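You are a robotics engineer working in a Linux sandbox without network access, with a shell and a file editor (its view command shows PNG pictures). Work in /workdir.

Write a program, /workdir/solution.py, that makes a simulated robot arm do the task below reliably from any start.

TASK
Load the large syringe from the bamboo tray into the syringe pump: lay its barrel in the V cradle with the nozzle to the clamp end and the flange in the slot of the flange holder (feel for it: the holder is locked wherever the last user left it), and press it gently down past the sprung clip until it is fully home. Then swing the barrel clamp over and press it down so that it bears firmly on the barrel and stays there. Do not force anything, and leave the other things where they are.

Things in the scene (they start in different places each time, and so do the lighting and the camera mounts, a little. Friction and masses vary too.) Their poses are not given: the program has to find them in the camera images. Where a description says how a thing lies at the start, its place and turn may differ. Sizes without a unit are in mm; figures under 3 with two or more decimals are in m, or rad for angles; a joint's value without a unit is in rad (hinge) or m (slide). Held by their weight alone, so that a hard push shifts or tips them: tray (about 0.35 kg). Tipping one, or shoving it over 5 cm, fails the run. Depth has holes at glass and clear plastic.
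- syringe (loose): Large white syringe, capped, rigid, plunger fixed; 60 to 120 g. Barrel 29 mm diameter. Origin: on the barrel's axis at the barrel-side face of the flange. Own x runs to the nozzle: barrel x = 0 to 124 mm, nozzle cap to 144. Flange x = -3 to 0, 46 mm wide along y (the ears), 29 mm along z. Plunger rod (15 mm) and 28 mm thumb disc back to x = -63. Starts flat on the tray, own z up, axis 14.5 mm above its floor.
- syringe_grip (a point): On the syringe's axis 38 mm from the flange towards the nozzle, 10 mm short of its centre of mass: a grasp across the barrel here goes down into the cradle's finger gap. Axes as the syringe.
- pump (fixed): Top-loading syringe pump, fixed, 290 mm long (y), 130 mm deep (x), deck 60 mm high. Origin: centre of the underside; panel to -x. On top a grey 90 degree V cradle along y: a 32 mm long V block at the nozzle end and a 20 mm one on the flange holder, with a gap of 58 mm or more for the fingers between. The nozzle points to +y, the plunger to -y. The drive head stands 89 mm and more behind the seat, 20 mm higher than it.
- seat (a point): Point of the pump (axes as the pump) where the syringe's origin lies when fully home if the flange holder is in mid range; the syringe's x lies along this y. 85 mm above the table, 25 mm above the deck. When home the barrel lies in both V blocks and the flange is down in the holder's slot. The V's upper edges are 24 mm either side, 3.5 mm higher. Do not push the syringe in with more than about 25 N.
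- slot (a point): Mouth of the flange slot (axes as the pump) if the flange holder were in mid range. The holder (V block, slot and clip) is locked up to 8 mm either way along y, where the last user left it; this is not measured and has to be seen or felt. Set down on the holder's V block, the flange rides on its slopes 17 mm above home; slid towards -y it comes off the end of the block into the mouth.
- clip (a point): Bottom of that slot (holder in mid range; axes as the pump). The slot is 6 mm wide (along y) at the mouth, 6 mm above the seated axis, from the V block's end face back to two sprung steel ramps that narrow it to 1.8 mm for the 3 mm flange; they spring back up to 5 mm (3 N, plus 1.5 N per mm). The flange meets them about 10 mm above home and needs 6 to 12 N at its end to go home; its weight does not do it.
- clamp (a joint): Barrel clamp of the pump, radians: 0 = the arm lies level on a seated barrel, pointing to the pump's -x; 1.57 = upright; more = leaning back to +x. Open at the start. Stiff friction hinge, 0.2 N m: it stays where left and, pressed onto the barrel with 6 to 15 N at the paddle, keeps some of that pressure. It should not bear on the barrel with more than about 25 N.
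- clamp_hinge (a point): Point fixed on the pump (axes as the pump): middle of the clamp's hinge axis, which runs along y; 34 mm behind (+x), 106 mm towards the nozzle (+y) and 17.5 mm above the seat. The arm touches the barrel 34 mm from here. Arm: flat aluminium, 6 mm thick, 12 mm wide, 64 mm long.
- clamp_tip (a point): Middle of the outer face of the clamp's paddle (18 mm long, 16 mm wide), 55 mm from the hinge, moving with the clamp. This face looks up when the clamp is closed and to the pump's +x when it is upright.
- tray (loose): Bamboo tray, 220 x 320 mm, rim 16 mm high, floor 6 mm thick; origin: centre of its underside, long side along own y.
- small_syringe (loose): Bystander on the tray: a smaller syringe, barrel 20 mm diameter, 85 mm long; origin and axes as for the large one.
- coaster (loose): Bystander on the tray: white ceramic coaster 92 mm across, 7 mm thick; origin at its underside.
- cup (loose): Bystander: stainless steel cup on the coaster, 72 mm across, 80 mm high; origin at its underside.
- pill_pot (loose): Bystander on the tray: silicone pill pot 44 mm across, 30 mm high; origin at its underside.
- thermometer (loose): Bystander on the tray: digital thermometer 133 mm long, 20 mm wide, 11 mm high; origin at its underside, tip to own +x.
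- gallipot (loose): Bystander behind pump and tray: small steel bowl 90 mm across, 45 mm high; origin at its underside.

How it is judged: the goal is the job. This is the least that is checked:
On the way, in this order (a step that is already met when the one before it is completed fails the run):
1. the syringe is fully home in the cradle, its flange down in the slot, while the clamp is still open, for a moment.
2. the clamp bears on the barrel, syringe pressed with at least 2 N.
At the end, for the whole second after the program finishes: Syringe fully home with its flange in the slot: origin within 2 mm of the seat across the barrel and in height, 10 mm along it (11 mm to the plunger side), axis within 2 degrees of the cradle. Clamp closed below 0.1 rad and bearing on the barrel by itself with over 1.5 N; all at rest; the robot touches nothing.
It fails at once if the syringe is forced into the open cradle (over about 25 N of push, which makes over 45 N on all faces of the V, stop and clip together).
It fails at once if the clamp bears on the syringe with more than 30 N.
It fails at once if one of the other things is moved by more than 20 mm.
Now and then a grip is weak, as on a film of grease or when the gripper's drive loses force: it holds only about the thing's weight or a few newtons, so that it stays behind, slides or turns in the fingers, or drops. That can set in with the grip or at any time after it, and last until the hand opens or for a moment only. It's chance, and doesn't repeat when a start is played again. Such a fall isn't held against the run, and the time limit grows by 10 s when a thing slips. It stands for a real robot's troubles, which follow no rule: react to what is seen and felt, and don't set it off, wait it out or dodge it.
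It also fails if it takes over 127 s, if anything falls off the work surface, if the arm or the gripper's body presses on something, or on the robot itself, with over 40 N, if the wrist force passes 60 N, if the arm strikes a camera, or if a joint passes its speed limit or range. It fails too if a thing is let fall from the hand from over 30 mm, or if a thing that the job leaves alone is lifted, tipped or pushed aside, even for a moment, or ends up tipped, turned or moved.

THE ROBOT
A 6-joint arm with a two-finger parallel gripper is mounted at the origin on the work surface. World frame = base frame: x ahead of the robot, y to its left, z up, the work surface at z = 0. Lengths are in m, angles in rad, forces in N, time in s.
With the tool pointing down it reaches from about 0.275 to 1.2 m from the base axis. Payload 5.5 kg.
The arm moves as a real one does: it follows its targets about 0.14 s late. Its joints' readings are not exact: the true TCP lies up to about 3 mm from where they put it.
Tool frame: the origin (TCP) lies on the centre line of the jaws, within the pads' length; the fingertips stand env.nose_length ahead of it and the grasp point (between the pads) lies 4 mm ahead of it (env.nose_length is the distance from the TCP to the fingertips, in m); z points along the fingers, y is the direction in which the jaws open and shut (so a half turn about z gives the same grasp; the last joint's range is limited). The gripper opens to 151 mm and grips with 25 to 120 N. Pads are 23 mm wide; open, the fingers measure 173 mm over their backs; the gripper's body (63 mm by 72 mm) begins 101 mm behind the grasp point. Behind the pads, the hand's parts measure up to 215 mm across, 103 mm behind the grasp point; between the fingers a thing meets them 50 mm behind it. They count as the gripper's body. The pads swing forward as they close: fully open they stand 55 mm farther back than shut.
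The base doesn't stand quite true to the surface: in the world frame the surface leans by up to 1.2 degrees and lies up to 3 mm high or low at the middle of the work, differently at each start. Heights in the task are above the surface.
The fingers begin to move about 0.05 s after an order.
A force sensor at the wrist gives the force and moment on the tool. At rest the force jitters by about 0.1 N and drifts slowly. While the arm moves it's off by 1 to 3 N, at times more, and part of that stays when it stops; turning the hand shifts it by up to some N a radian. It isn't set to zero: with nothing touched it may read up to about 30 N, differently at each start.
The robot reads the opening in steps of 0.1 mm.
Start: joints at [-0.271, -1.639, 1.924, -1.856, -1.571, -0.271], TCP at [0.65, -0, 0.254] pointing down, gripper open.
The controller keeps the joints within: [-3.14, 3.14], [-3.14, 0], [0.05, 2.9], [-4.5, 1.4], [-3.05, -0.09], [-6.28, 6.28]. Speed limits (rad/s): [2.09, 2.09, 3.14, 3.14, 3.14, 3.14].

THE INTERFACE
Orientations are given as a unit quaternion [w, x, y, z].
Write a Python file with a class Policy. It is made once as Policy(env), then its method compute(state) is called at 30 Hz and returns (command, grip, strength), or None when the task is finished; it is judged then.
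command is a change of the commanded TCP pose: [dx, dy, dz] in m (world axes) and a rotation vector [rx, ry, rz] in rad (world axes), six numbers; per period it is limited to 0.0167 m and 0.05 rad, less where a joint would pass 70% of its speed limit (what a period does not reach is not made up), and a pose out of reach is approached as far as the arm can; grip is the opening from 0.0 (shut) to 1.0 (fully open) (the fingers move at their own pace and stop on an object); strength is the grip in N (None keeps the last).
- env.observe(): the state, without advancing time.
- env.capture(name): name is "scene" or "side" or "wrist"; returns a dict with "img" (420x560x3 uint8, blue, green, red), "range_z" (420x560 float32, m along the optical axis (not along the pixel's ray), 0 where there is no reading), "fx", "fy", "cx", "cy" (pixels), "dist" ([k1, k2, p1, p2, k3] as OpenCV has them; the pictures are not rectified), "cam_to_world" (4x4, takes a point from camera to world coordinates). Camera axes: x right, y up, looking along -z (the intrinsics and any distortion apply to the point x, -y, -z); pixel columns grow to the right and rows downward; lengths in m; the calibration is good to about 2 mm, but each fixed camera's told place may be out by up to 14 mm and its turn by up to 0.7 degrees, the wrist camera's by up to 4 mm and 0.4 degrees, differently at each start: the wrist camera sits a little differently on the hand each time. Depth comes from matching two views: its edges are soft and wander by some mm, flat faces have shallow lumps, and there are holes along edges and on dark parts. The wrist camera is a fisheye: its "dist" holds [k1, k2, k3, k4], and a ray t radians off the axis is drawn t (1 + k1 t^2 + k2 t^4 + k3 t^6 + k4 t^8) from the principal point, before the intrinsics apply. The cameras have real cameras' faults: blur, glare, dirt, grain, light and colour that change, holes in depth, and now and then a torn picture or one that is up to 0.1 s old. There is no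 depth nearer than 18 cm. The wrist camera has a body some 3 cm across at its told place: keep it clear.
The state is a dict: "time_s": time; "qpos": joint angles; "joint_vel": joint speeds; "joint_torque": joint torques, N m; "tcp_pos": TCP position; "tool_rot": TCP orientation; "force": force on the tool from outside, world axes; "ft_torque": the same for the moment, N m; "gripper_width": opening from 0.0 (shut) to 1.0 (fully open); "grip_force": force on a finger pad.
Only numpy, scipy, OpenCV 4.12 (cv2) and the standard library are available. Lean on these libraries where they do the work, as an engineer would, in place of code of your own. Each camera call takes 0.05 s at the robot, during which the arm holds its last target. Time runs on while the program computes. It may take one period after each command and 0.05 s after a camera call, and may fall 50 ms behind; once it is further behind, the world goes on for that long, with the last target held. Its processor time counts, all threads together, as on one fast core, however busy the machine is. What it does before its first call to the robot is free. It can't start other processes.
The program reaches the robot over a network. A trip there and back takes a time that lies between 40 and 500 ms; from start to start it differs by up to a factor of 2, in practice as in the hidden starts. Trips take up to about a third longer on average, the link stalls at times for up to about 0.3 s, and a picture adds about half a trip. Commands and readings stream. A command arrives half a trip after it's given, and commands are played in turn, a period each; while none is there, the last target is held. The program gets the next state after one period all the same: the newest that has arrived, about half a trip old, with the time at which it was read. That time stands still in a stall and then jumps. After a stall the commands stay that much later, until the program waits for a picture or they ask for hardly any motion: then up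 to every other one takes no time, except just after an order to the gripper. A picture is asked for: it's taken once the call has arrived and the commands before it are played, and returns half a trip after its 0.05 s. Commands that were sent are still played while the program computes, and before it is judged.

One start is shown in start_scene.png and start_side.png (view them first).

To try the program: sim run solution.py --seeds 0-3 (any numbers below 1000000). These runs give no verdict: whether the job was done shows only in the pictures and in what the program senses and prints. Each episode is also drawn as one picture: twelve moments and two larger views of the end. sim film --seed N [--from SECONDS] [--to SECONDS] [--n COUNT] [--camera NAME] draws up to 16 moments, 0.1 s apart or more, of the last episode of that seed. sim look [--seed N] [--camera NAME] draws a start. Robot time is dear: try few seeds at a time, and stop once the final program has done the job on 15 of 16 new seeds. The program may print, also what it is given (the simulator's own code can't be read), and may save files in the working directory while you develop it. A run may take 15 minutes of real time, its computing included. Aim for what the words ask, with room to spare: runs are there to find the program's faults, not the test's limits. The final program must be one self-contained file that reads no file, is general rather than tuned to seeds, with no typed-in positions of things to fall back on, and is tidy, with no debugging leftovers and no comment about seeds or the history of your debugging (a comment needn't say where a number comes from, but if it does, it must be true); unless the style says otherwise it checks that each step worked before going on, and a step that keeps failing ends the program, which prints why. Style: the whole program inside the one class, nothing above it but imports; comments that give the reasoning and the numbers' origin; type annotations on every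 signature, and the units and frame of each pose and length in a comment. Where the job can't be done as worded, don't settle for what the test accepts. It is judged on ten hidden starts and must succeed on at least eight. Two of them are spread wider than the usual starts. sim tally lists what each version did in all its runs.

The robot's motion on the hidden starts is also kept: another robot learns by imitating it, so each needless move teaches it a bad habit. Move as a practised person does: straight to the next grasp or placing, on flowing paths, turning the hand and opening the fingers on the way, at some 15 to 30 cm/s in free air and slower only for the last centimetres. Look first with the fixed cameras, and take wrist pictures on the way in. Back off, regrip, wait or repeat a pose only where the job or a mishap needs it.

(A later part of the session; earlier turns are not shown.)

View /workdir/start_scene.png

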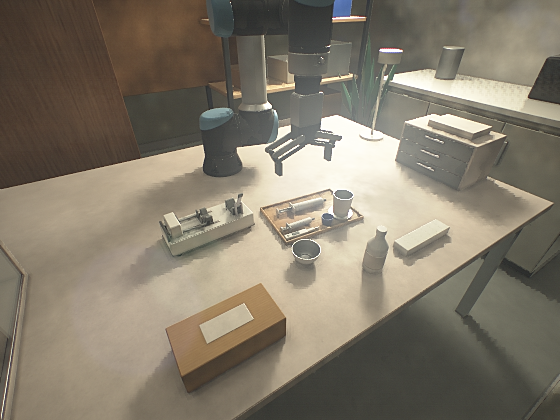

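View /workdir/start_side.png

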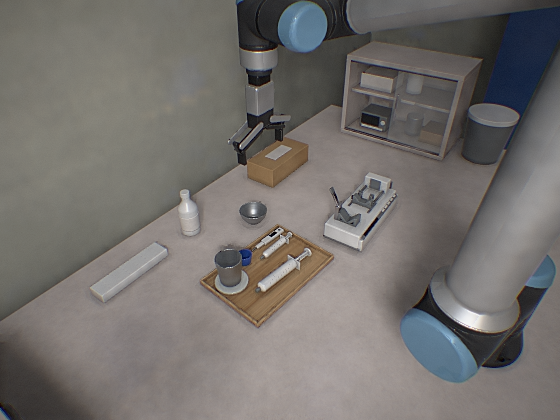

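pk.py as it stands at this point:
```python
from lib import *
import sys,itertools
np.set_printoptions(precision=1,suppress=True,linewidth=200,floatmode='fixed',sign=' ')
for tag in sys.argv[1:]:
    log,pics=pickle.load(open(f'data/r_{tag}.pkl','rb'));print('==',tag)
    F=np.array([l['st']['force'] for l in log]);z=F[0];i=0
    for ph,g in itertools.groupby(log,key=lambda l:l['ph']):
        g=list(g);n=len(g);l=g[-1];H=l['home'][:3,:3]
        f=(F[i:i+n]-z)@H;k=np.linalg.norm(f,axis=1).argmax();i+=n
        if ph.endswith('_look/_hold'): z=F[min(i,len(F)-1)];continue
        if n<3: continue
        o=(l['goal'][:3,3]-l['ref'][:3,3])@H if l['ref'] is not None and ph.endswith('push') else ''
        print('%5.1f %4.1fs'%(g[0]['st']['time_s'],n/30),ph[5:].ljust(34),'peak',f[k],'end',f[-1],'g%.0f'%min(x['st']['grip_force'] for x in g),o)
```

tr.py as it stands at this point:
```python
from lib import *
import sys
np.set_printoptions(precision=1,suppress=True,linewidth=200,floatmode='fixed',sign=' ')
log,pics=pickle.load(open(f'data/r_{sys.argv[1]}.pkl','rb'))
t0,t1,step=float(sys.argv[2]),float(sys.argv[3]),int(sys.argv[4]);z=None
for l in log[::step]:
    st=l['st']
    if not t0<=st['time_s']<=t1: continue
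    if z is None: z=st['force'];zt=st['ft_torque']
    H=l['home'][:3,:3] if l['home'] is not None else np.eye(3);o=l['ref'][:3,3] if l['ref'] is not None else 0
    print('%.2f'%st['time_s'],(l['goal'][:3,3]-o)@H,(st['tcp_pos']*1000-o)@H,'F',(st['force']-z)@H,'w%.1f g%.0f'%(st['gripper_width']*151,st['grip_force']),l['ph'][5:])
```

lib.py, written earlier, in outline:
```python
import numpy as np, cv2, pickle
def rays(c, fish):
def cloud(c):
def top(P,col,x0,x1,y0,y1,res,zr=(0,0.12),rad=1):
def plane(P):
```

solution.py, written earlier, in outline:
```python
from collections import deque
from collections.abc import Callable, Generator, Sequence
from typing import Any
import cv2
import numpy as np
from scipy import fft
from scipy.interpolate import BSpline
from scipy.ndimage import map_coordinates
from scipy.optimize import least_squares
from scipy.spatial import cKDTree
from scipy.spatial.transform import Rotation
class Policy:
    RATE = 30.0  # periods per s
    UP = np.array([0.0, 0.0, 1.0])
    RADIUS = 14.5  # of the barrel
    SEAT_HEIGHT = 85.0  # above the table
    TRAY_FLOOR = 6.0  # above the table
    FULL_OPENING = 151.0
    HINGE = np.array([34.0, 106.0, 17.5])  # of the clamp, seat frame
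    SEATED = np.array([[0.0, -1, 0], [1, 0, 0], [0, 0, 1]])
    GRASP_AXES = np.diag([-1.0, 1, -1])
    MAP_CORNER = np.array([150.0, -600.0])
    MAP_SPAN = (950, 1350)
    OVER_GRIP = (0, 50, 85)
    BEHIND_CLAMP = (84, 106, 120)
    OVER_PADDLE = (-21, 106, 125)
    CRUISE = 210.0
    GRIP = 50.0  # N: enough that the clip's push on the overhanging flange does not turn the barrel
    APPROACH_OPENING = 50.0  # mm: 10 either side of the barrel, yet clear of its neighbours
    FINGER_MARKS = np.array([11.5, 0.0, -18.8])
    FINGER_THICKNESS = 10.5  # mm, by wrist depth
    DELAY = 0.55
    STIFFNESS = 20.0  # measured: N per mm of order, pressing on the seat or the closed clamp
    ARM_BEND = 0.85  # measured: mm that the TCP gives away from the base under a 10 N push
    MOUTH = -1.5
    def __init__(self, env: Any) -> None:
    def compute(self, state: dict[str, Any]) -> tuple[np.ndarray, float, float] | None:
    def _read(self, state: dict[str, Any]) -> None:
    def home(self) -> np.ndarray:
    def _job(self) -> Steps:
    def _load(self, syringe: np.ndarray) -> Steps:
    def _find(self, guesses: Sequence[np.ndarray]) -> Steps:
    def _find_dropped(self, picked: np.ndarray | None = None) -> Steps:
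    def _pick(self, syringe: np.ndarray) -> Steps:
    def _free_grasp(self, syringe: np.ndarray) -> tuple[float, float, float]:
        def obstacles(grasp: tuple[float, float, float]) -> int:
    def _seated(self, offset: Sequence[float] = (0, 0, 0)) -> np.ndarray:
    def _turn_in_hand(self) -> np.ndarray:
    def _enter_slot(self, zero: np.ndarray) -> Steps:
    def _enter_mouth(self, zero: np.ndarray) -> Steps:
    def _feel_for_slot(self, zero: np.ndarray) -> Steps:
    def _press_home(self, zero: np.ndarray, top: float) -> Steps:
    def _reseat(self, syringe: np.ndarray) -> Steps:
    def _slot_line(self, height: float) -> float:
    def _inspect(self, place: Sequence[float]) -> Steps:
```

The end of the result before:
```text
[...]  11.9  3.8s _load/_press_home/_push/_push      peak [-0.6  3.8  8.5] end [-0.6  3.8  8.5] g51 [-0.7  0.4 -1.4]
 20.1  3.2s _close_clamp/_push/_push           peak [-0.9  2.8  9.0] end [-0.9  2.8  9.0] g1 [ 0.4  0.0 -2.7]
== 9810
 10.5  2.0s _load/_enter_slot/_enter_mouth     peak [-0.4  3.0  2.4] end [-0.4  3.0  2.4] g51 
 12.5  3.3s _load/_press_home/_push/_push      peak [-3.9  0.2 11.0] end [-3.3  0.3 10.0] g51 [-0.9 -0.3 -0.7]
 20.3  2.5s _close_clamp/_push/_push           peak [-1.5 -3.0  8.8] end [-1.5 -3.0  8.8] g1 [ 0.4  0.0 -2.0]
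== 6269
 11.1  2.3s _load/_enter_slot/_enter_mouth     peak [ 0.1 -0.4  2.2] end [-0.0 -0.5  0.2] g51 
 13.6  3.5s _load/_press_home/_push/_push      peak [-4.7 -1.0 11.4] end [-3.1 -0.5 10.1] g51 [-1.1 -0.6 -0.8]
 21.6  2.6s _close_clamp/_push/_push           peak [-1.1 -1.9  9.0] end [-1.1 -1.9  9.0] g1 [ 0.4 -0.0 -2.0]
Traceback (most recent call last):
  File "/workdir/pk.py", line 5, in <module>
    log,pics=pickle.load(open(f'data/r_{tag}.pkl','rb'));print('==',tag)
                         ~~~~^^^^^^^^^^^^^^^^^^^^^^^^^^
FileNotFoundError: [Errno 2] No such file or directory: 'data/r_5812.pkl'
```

```bash
cd /workdir; python3 pk.py 2671 6269; sim film --seed 106 --from 2 --to 15.2 --n 16 --camera side
```

View /workdir/pics/part_3_106.png

```text
== 2671
  0.0  2.3s _find/_fly/_travel                 peak [ 2.0  0.6  0.7] end [ 2.2 -0.0 -0.4] g0 
  3.4  1.0s _load/_pick/_travel                peak [-0.5  0.6  1.9] end [-0.2  0.5  0.3] g0 
  5.0  0.1s _load/_pick/_hold                  peak [-0.5  0.5  0.3] end [ 0.3 -0.2  0.1] g0 
  5.1  0.5s _load/_pick                        peak [-3.6 -0.5 11.3] end [-3.6 -0.5 11.3] g0 
  5.6  2.5s _load/_fly/_travel                 peak [-2.6 -0.1 10.7] end [-0.3  0.9 -0.2] g31 
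  8.4  0.8s _load/_enter_slot/_travel          peak [-0.6  0.6  2.5] end [-0.9  1.1  1.2] g51 
  9.9  2.0s _load/_enter_slot/_enter_mouth     peak [-0.8  3.0  2.2] end [-0.8  3.0  2.2] g51 
 11.9  3.7s _load/_press_home/_push/_push      peak [-1.2  3.5  8.8] end [-1.2  3.5  8.8] g51 [-0.8  0.0 -1.3]
 15.6  0.1s _load/_press_home/_let_go/_hold    peak [-1.8  4.1 10.5] end [-1.8  4.1 10.5] g52 
 15.8  1.2s _load/_press_home/_inspect         peak [-2.0  4.4 11.1] end [-1.1  1.2  1.6] g0 
 17.2  2.1s _close_clamp/_travel               peak [ 26.9  17.8  47.7] end [ 2.9 -1.2  1.6] g0 
 20.0  2.6s _close_clamp/_push/_push           peak [-1.1  2.2  8.6] end [-1.2  2.0  8.5] g1 [ 0.4 -0.0 -2.1]
 22.6  0.8s _inspect                           peak [-1.9  2.9 10.9] end [-1.0 -1.3 -0.8] g0 
== 6269
  0.0  2.3s _find/_fly/_travel                 peak [-2.6 -2.1  0.5] end [-1.9 -2.1  1.4] g0 
  3.7  0.9s _load/_pick/_travel                peak [ 0.3  0.4  1.6] end [ 0.1 -0.7 -0.1] g0 
  5.4  0.1s _load/_pick/_hold                  peak [-0.8 -0.6  0.1] end [-0.8 -0.2 -0.5] g0 
  5.5  0.7s _load/_pick                        peak [-1.0  0.8  6.2] end [-1.0  0.8  6.2] g0 
  6.1  3.1s _load/_fly/_travel                 peak [-1.6  1.2  9.0] end [ 2.5 -0.1 -1.0] g31 
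  9.6  0.8s _load/_enter_slot/_travel          peak [-0.4 -0.1  1.2] end [-0.2  0.2  0.6] g51 
 11.1  2.3s _load/_enter_slot/_enter_mouth     peak [ 0.1 -0.4  2.2] end [-0.0 -0.5  0.2] g51 
 13.6  3.5s _load/_press_home/_push/_push      peak [-4.7 -1.0 11.4] end [-3.1 -0.5 10.1] g51 [-1.1 -0.6 -0.8]
 17.1  0.1s _load/_press_home/_let_go/_hold    peak [-2.7 -0.7 10.0] end [-2.3 -0.5  9.6] g52 
 17.2  1.2s _load/_press_home/_inspect         peak [-2.2 -0.5 10.0] end [-0.6 -1.1  1.5] g0 
 18.7  2.1s _close_clamp/_travel               peak [ 9.8 -0.8  6.0] end [ 4.5 -0.6  0.9] g0 
 21.6  2.6s _close_clamp/_push/_push           peak [-1.1 -1.9  9.0] end [-1.1 -1.9  9.0] g1 [ 0.4 -0.0 -2.0]
 24.3  0.8s _inspect                           peak [-2.5 -2.3 11.4] end [-0.4 -0.9 -0.4] g0 
picture: /workdir/pics/part_3_106.png
```

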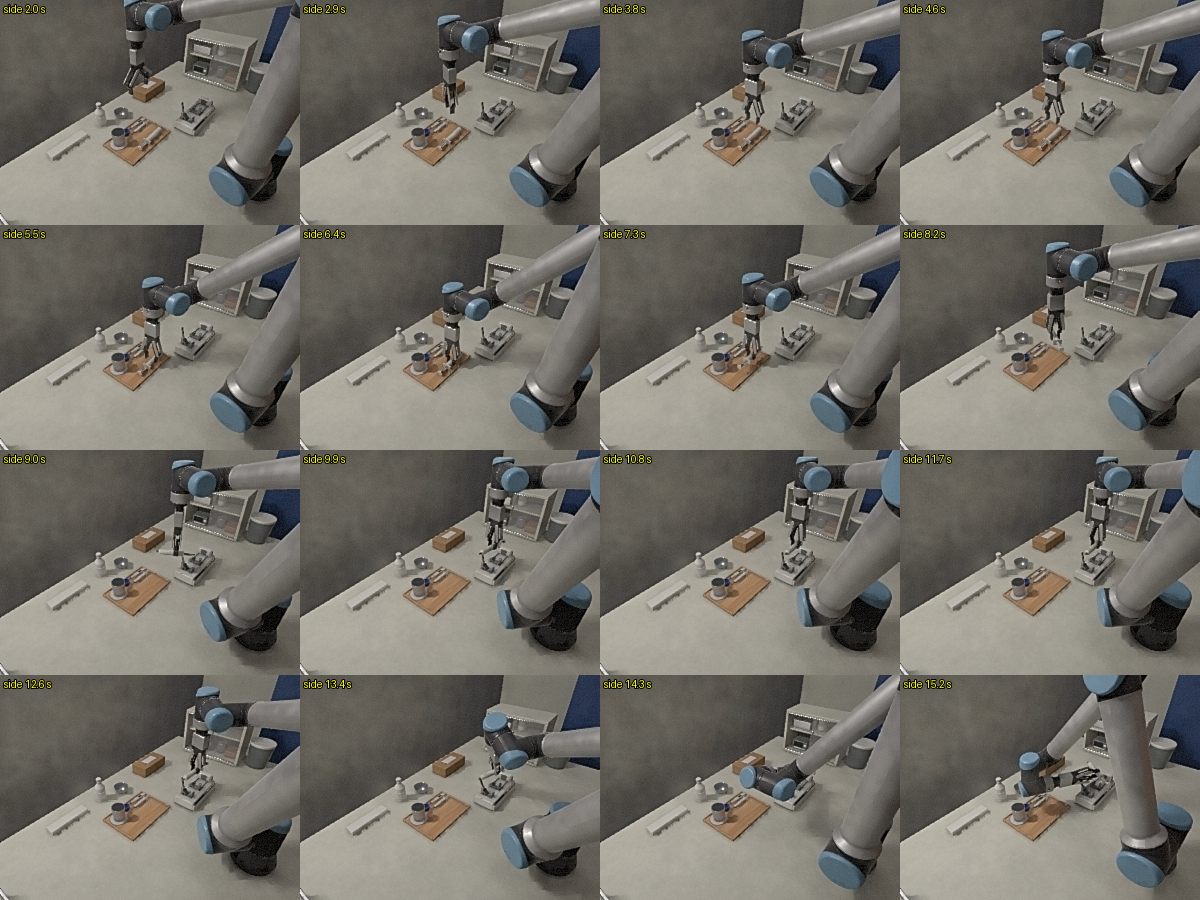

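```bash
cd /workdir; python3 tr.py 2671 18.2 19.6 1 | cut -c1-100; cat > t6.py <<'E'
from lib import *
import solution
class E:
    nose_length=.022
    def capture(s,n): return s.d
    def observe(s): return s.st
e=E();p=solution.Policy(e)
log,pics=pickle.load(open(f'data/r_2671.pkl','rb'));W=[x for x in pics if x[0]=='wrist']
H=log[-1]['home'];p.seat=H;p.goal=np.eye(4)
for k in (0,2): e.d,e.st=W[k][1:];list(p._look())
p._see_pump(p._see_syringe());print(p.camera_error)
Q=p._into(p.seat,p._points());Q=Q[abs(Q[:,1]-106)<14]
im=scat(Q[:,[0,2]],(0,110),(0,130),6)
T=np.array([p._into(p.seat,1000*l['st']['tcp_pos']) for l in log if 'close_clamp' in l['ph']])
for t in T: cv2.circle(im,(int((t[0]-10.5)*6),int((130-t[2]+22)*6)),2,(0,0,255),-1)
cv2.imwrite('a.png',im)
E
python3 t6.py
```

View /workdir/a.png

```text
18.23 [ 85.8  63.2  94.3] [  84.4   64.2  106.5] F [ 0.0  0.0  0.0] w0.0 g0 _close_clamp/_travel
18.26 [ 85.8  63.2  92.1] [  84.5   64.2  106.5] F [-0.1  0.1  0.2] w-0.0 g0 _close_clamp/_travel
18.29 [ 85.8  63.2  89.7] [  84.5   64.2  106.3] F [ 0.0 -0.1  0.3] w0.0 g0 _close_clamp/_travel
18.32 [ 85.8  63.2  87.3] [  84.6   64.1  106.1] F [ 0.2  0.1  0.4] w0.0 g0 _close_clamp/_travel
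18.36 [ 85.5  63.2  84.7] [  84.8   64.0  105.7] F [ 0.1 -0.1  0.4] w0.0 g0 _close_clamp/_travel
18.40 [ 84.7  63.2  82.1] [  84.9   63.9  105.0] F [ 0.1  0.1  0.8] w0.0 g0 _close_clamp/_travel
18.43 [ 83.3  63.2  79.7] [  85.1   63.7  104.2] F [ 0.3  0.2  0.3] w0.0 g0 _close_clamp/_travel
18.46 [ 81.2  63.2  77.6] [  85.2   63.7  103.4] F [ 0.1 -0.0  0.4] w0.0 g0 _close_clamp/_travel
18.50 [ 78.6  63.2  76.1] [  85.4   63.5  101.9] F [ 0.3 -0.2 -0.1] w0.0 g0 _close_clamp/_travel
18.52 [ 75.6  63.2  75.1] [  85.5   63.5  100.9] F [ 0.4 -0.5  0.1] w0.0 g0 _close_clamp/_travel
18.56 [ 72.5  63.2  74.5] [ 85.6  63.4  99.4] F [ 0.3 -0.8 -0.1] w0.0 g0 _close_clamp/_travel
18.60 [ 69.2  63.2  74.2] [ 85.7  63.3  97.3] F [ 0.3 -0.7  0.5] w-0.0 g0 _close_clamp/_travel
18.63 [ 65.8  63.2  74.2] [ 85.8  63.2  95.4] F [ 0.6 -0.6  0.0] w0.0 g0 _close_clamp/_travel
18.67 [ 62.4  63.2  74.5] [ 85.8  63.2  93.4] F [ 0.2 -0.2 -0.0] w0.0 g0 _close_clamp/_travel
18.69 [ 58.9  63.2  74.7] [ 85.8  63.2  91.7] F [ 0.5 -0.6  0.5] w0.0 g0 _close_clamp/_travel
18.73 [ 55.4  63.2  75.0] [ 85.7  63.1  89.5] F [ 0.6 -0.5  0.4] w-0.0 g0 _close_clamp/_travel
18.77 [ 51.8  63.2  75.3] [ 85.2  63.1  86.5] F [ 1.2 -0.2 -0.0] w0.0 g0 _close_clamp/_travel
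18.80 [ 48.3  63.2  75.5] [ 84.4  63.1  84.1] F [ 1.2 -0.3 -0.3] w-0.0 g0 _close_clamp/_travel
18.82 [ 44.6  63.2  75.8] [ 83.5  63.1  82.4] F [ 0.9 -0.3 -0.2] w-0.0 g0 _close_clamp/_travel
18.87 [ 41.0  63.2  76.0] [ 81.3  63.2  79.8] F [ 0.7 -0.3 -0.9] w-0.0 g0 _close_clamp/_travel
18.90 [ 37.3  63.2  76.3] [ 79.1  63.2  78.1] F [ 0.8 -0.3 -0.7] w-0.0 g0 _close_clamp/_travel
18.93 [ 33.7  63.2  76.3] [ 76.8  63.2  76.9] F [ 12.2   1.2   9.2] w0.0 g10 _close_clamp/_travel
18.97 [ 30.0  63.2  76.0] [ 75.5  62.8  77.0] F [ 18.7   6.7  22.3] w0.0 g14 _close_clamp/_travel
18.99 [ 26.4  63.2  75.5] [ 74.2  62.6  77.3] F [ 21.9  10.5  29.3] w0.0 g18 _close_clamp/_travel
19.03 [ 22.9  63.2  74.7] [ 71.7  62.3  78.0] F [ 26.2  15.3  41.4] w0.1 g24 _close_clamp/_travel
19.06 [ 19.4  63.2  73.7] [ 70.0  62.1  78.5] F [ 28.2  18.6  48.0] w0.1 g27 _close_clamp/_travel
19.10 [ 16.0  63.2  72.5] [ 66.8  61.8  79.5] F [ 24.7   6.7  18.8] w0.0 g3 _close_clamp/_travel
19.12 [ 12.8  63.2  71.1] [ 62.9  61.8  78.6] F [16.1 -0.8  6.4] w0.0 g5 _close_clamp/_travel
19.17 [  9.7  63.2  69.5] [ 56.8  62.3  77.1] F [ 4.8 -1.2  3.5] w-0.0 g3 _close_clamp/_travel
19.20 [  6.7  63.2  67.8] [ 52.7  62.5  76.6] F [ 3.8 -1.0  3.5] w-0.0 g2 _close_clamp/_travel
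19.23 [  3.9  63.2  65.9] [ 48.9  62.7  76.5] F [ 4.6 -1.0  3.4] w-0.0 g2 _close_clamp/_travel
19.27 [  1.3  63.2  63.9] [ 45.2  62.7  76.6] F [ 4.5 -0.9  2.9] w-0.0 g2 _close_clamp/_travel
19.30 [-1.1 63.2 61.8] [ 41.6  62.7  76.6] F [ 4.7 -1.2 -0.4] w-0.0 g2 _close_clamp/_travel
19.33 [-3.4 63.2 59.6] [ 37.8  62.8  76.5] F [ 5.2 -1.7 -3.6] w-0.0 g2 _close_clamp/_travel
19.36 [-5.4 63.2 57.4] [ 35.1  62.9  76.3] F [ 5.2 -1.3 -3.1] w-0.0 g2 _close_clamp/_travel
19.40 [-7.3 63.2 55.2] [ 30.5  63.0  75.7] F [ 5.4 -0.4 -2.0] w-0.0 g2 _close_clamp/_travel
19.43 [-9.1 63.2 52.9] [ 26.9  63.0  75.1] F [ 5.2 -0.2 -2.3] w-0.0 g2 _close_clamp/_travel
19.47 [-10.6  63.2  50.7] [ 23.5  63.1  74.3] F [ 5.2 -0.1 -1.4] w-0.0 g2 _close_clamp/_travel
19.50 [-12.0  63.2  48.5] [ 20.1  63.0  73.4] F [ 5.3 -0.5 -1.5] w-0.0 g2 _close_clamp/_travel
19.53 [-13.3  63.2  46.4] [ 16.8  63.0  72.2] F [ 5.1  0.1 -0.7] w-0.0 g2 _close_clamp/_travel
19.56 [-14.3  63.2  44.3] [ 14.4  63.0  71.3] F [ 5.4  0.3 -0.7] w-0.0 g2 _close_clamp/_travel
19.59 [-15.3  63.2  42.3] [ 11.4  63.0  69.8] F [ 5.3  0.2 -0.6] w-0.0 g2 _close_clamp/_travel
[-0.51484426  0.22628215 -1.72021239]
```

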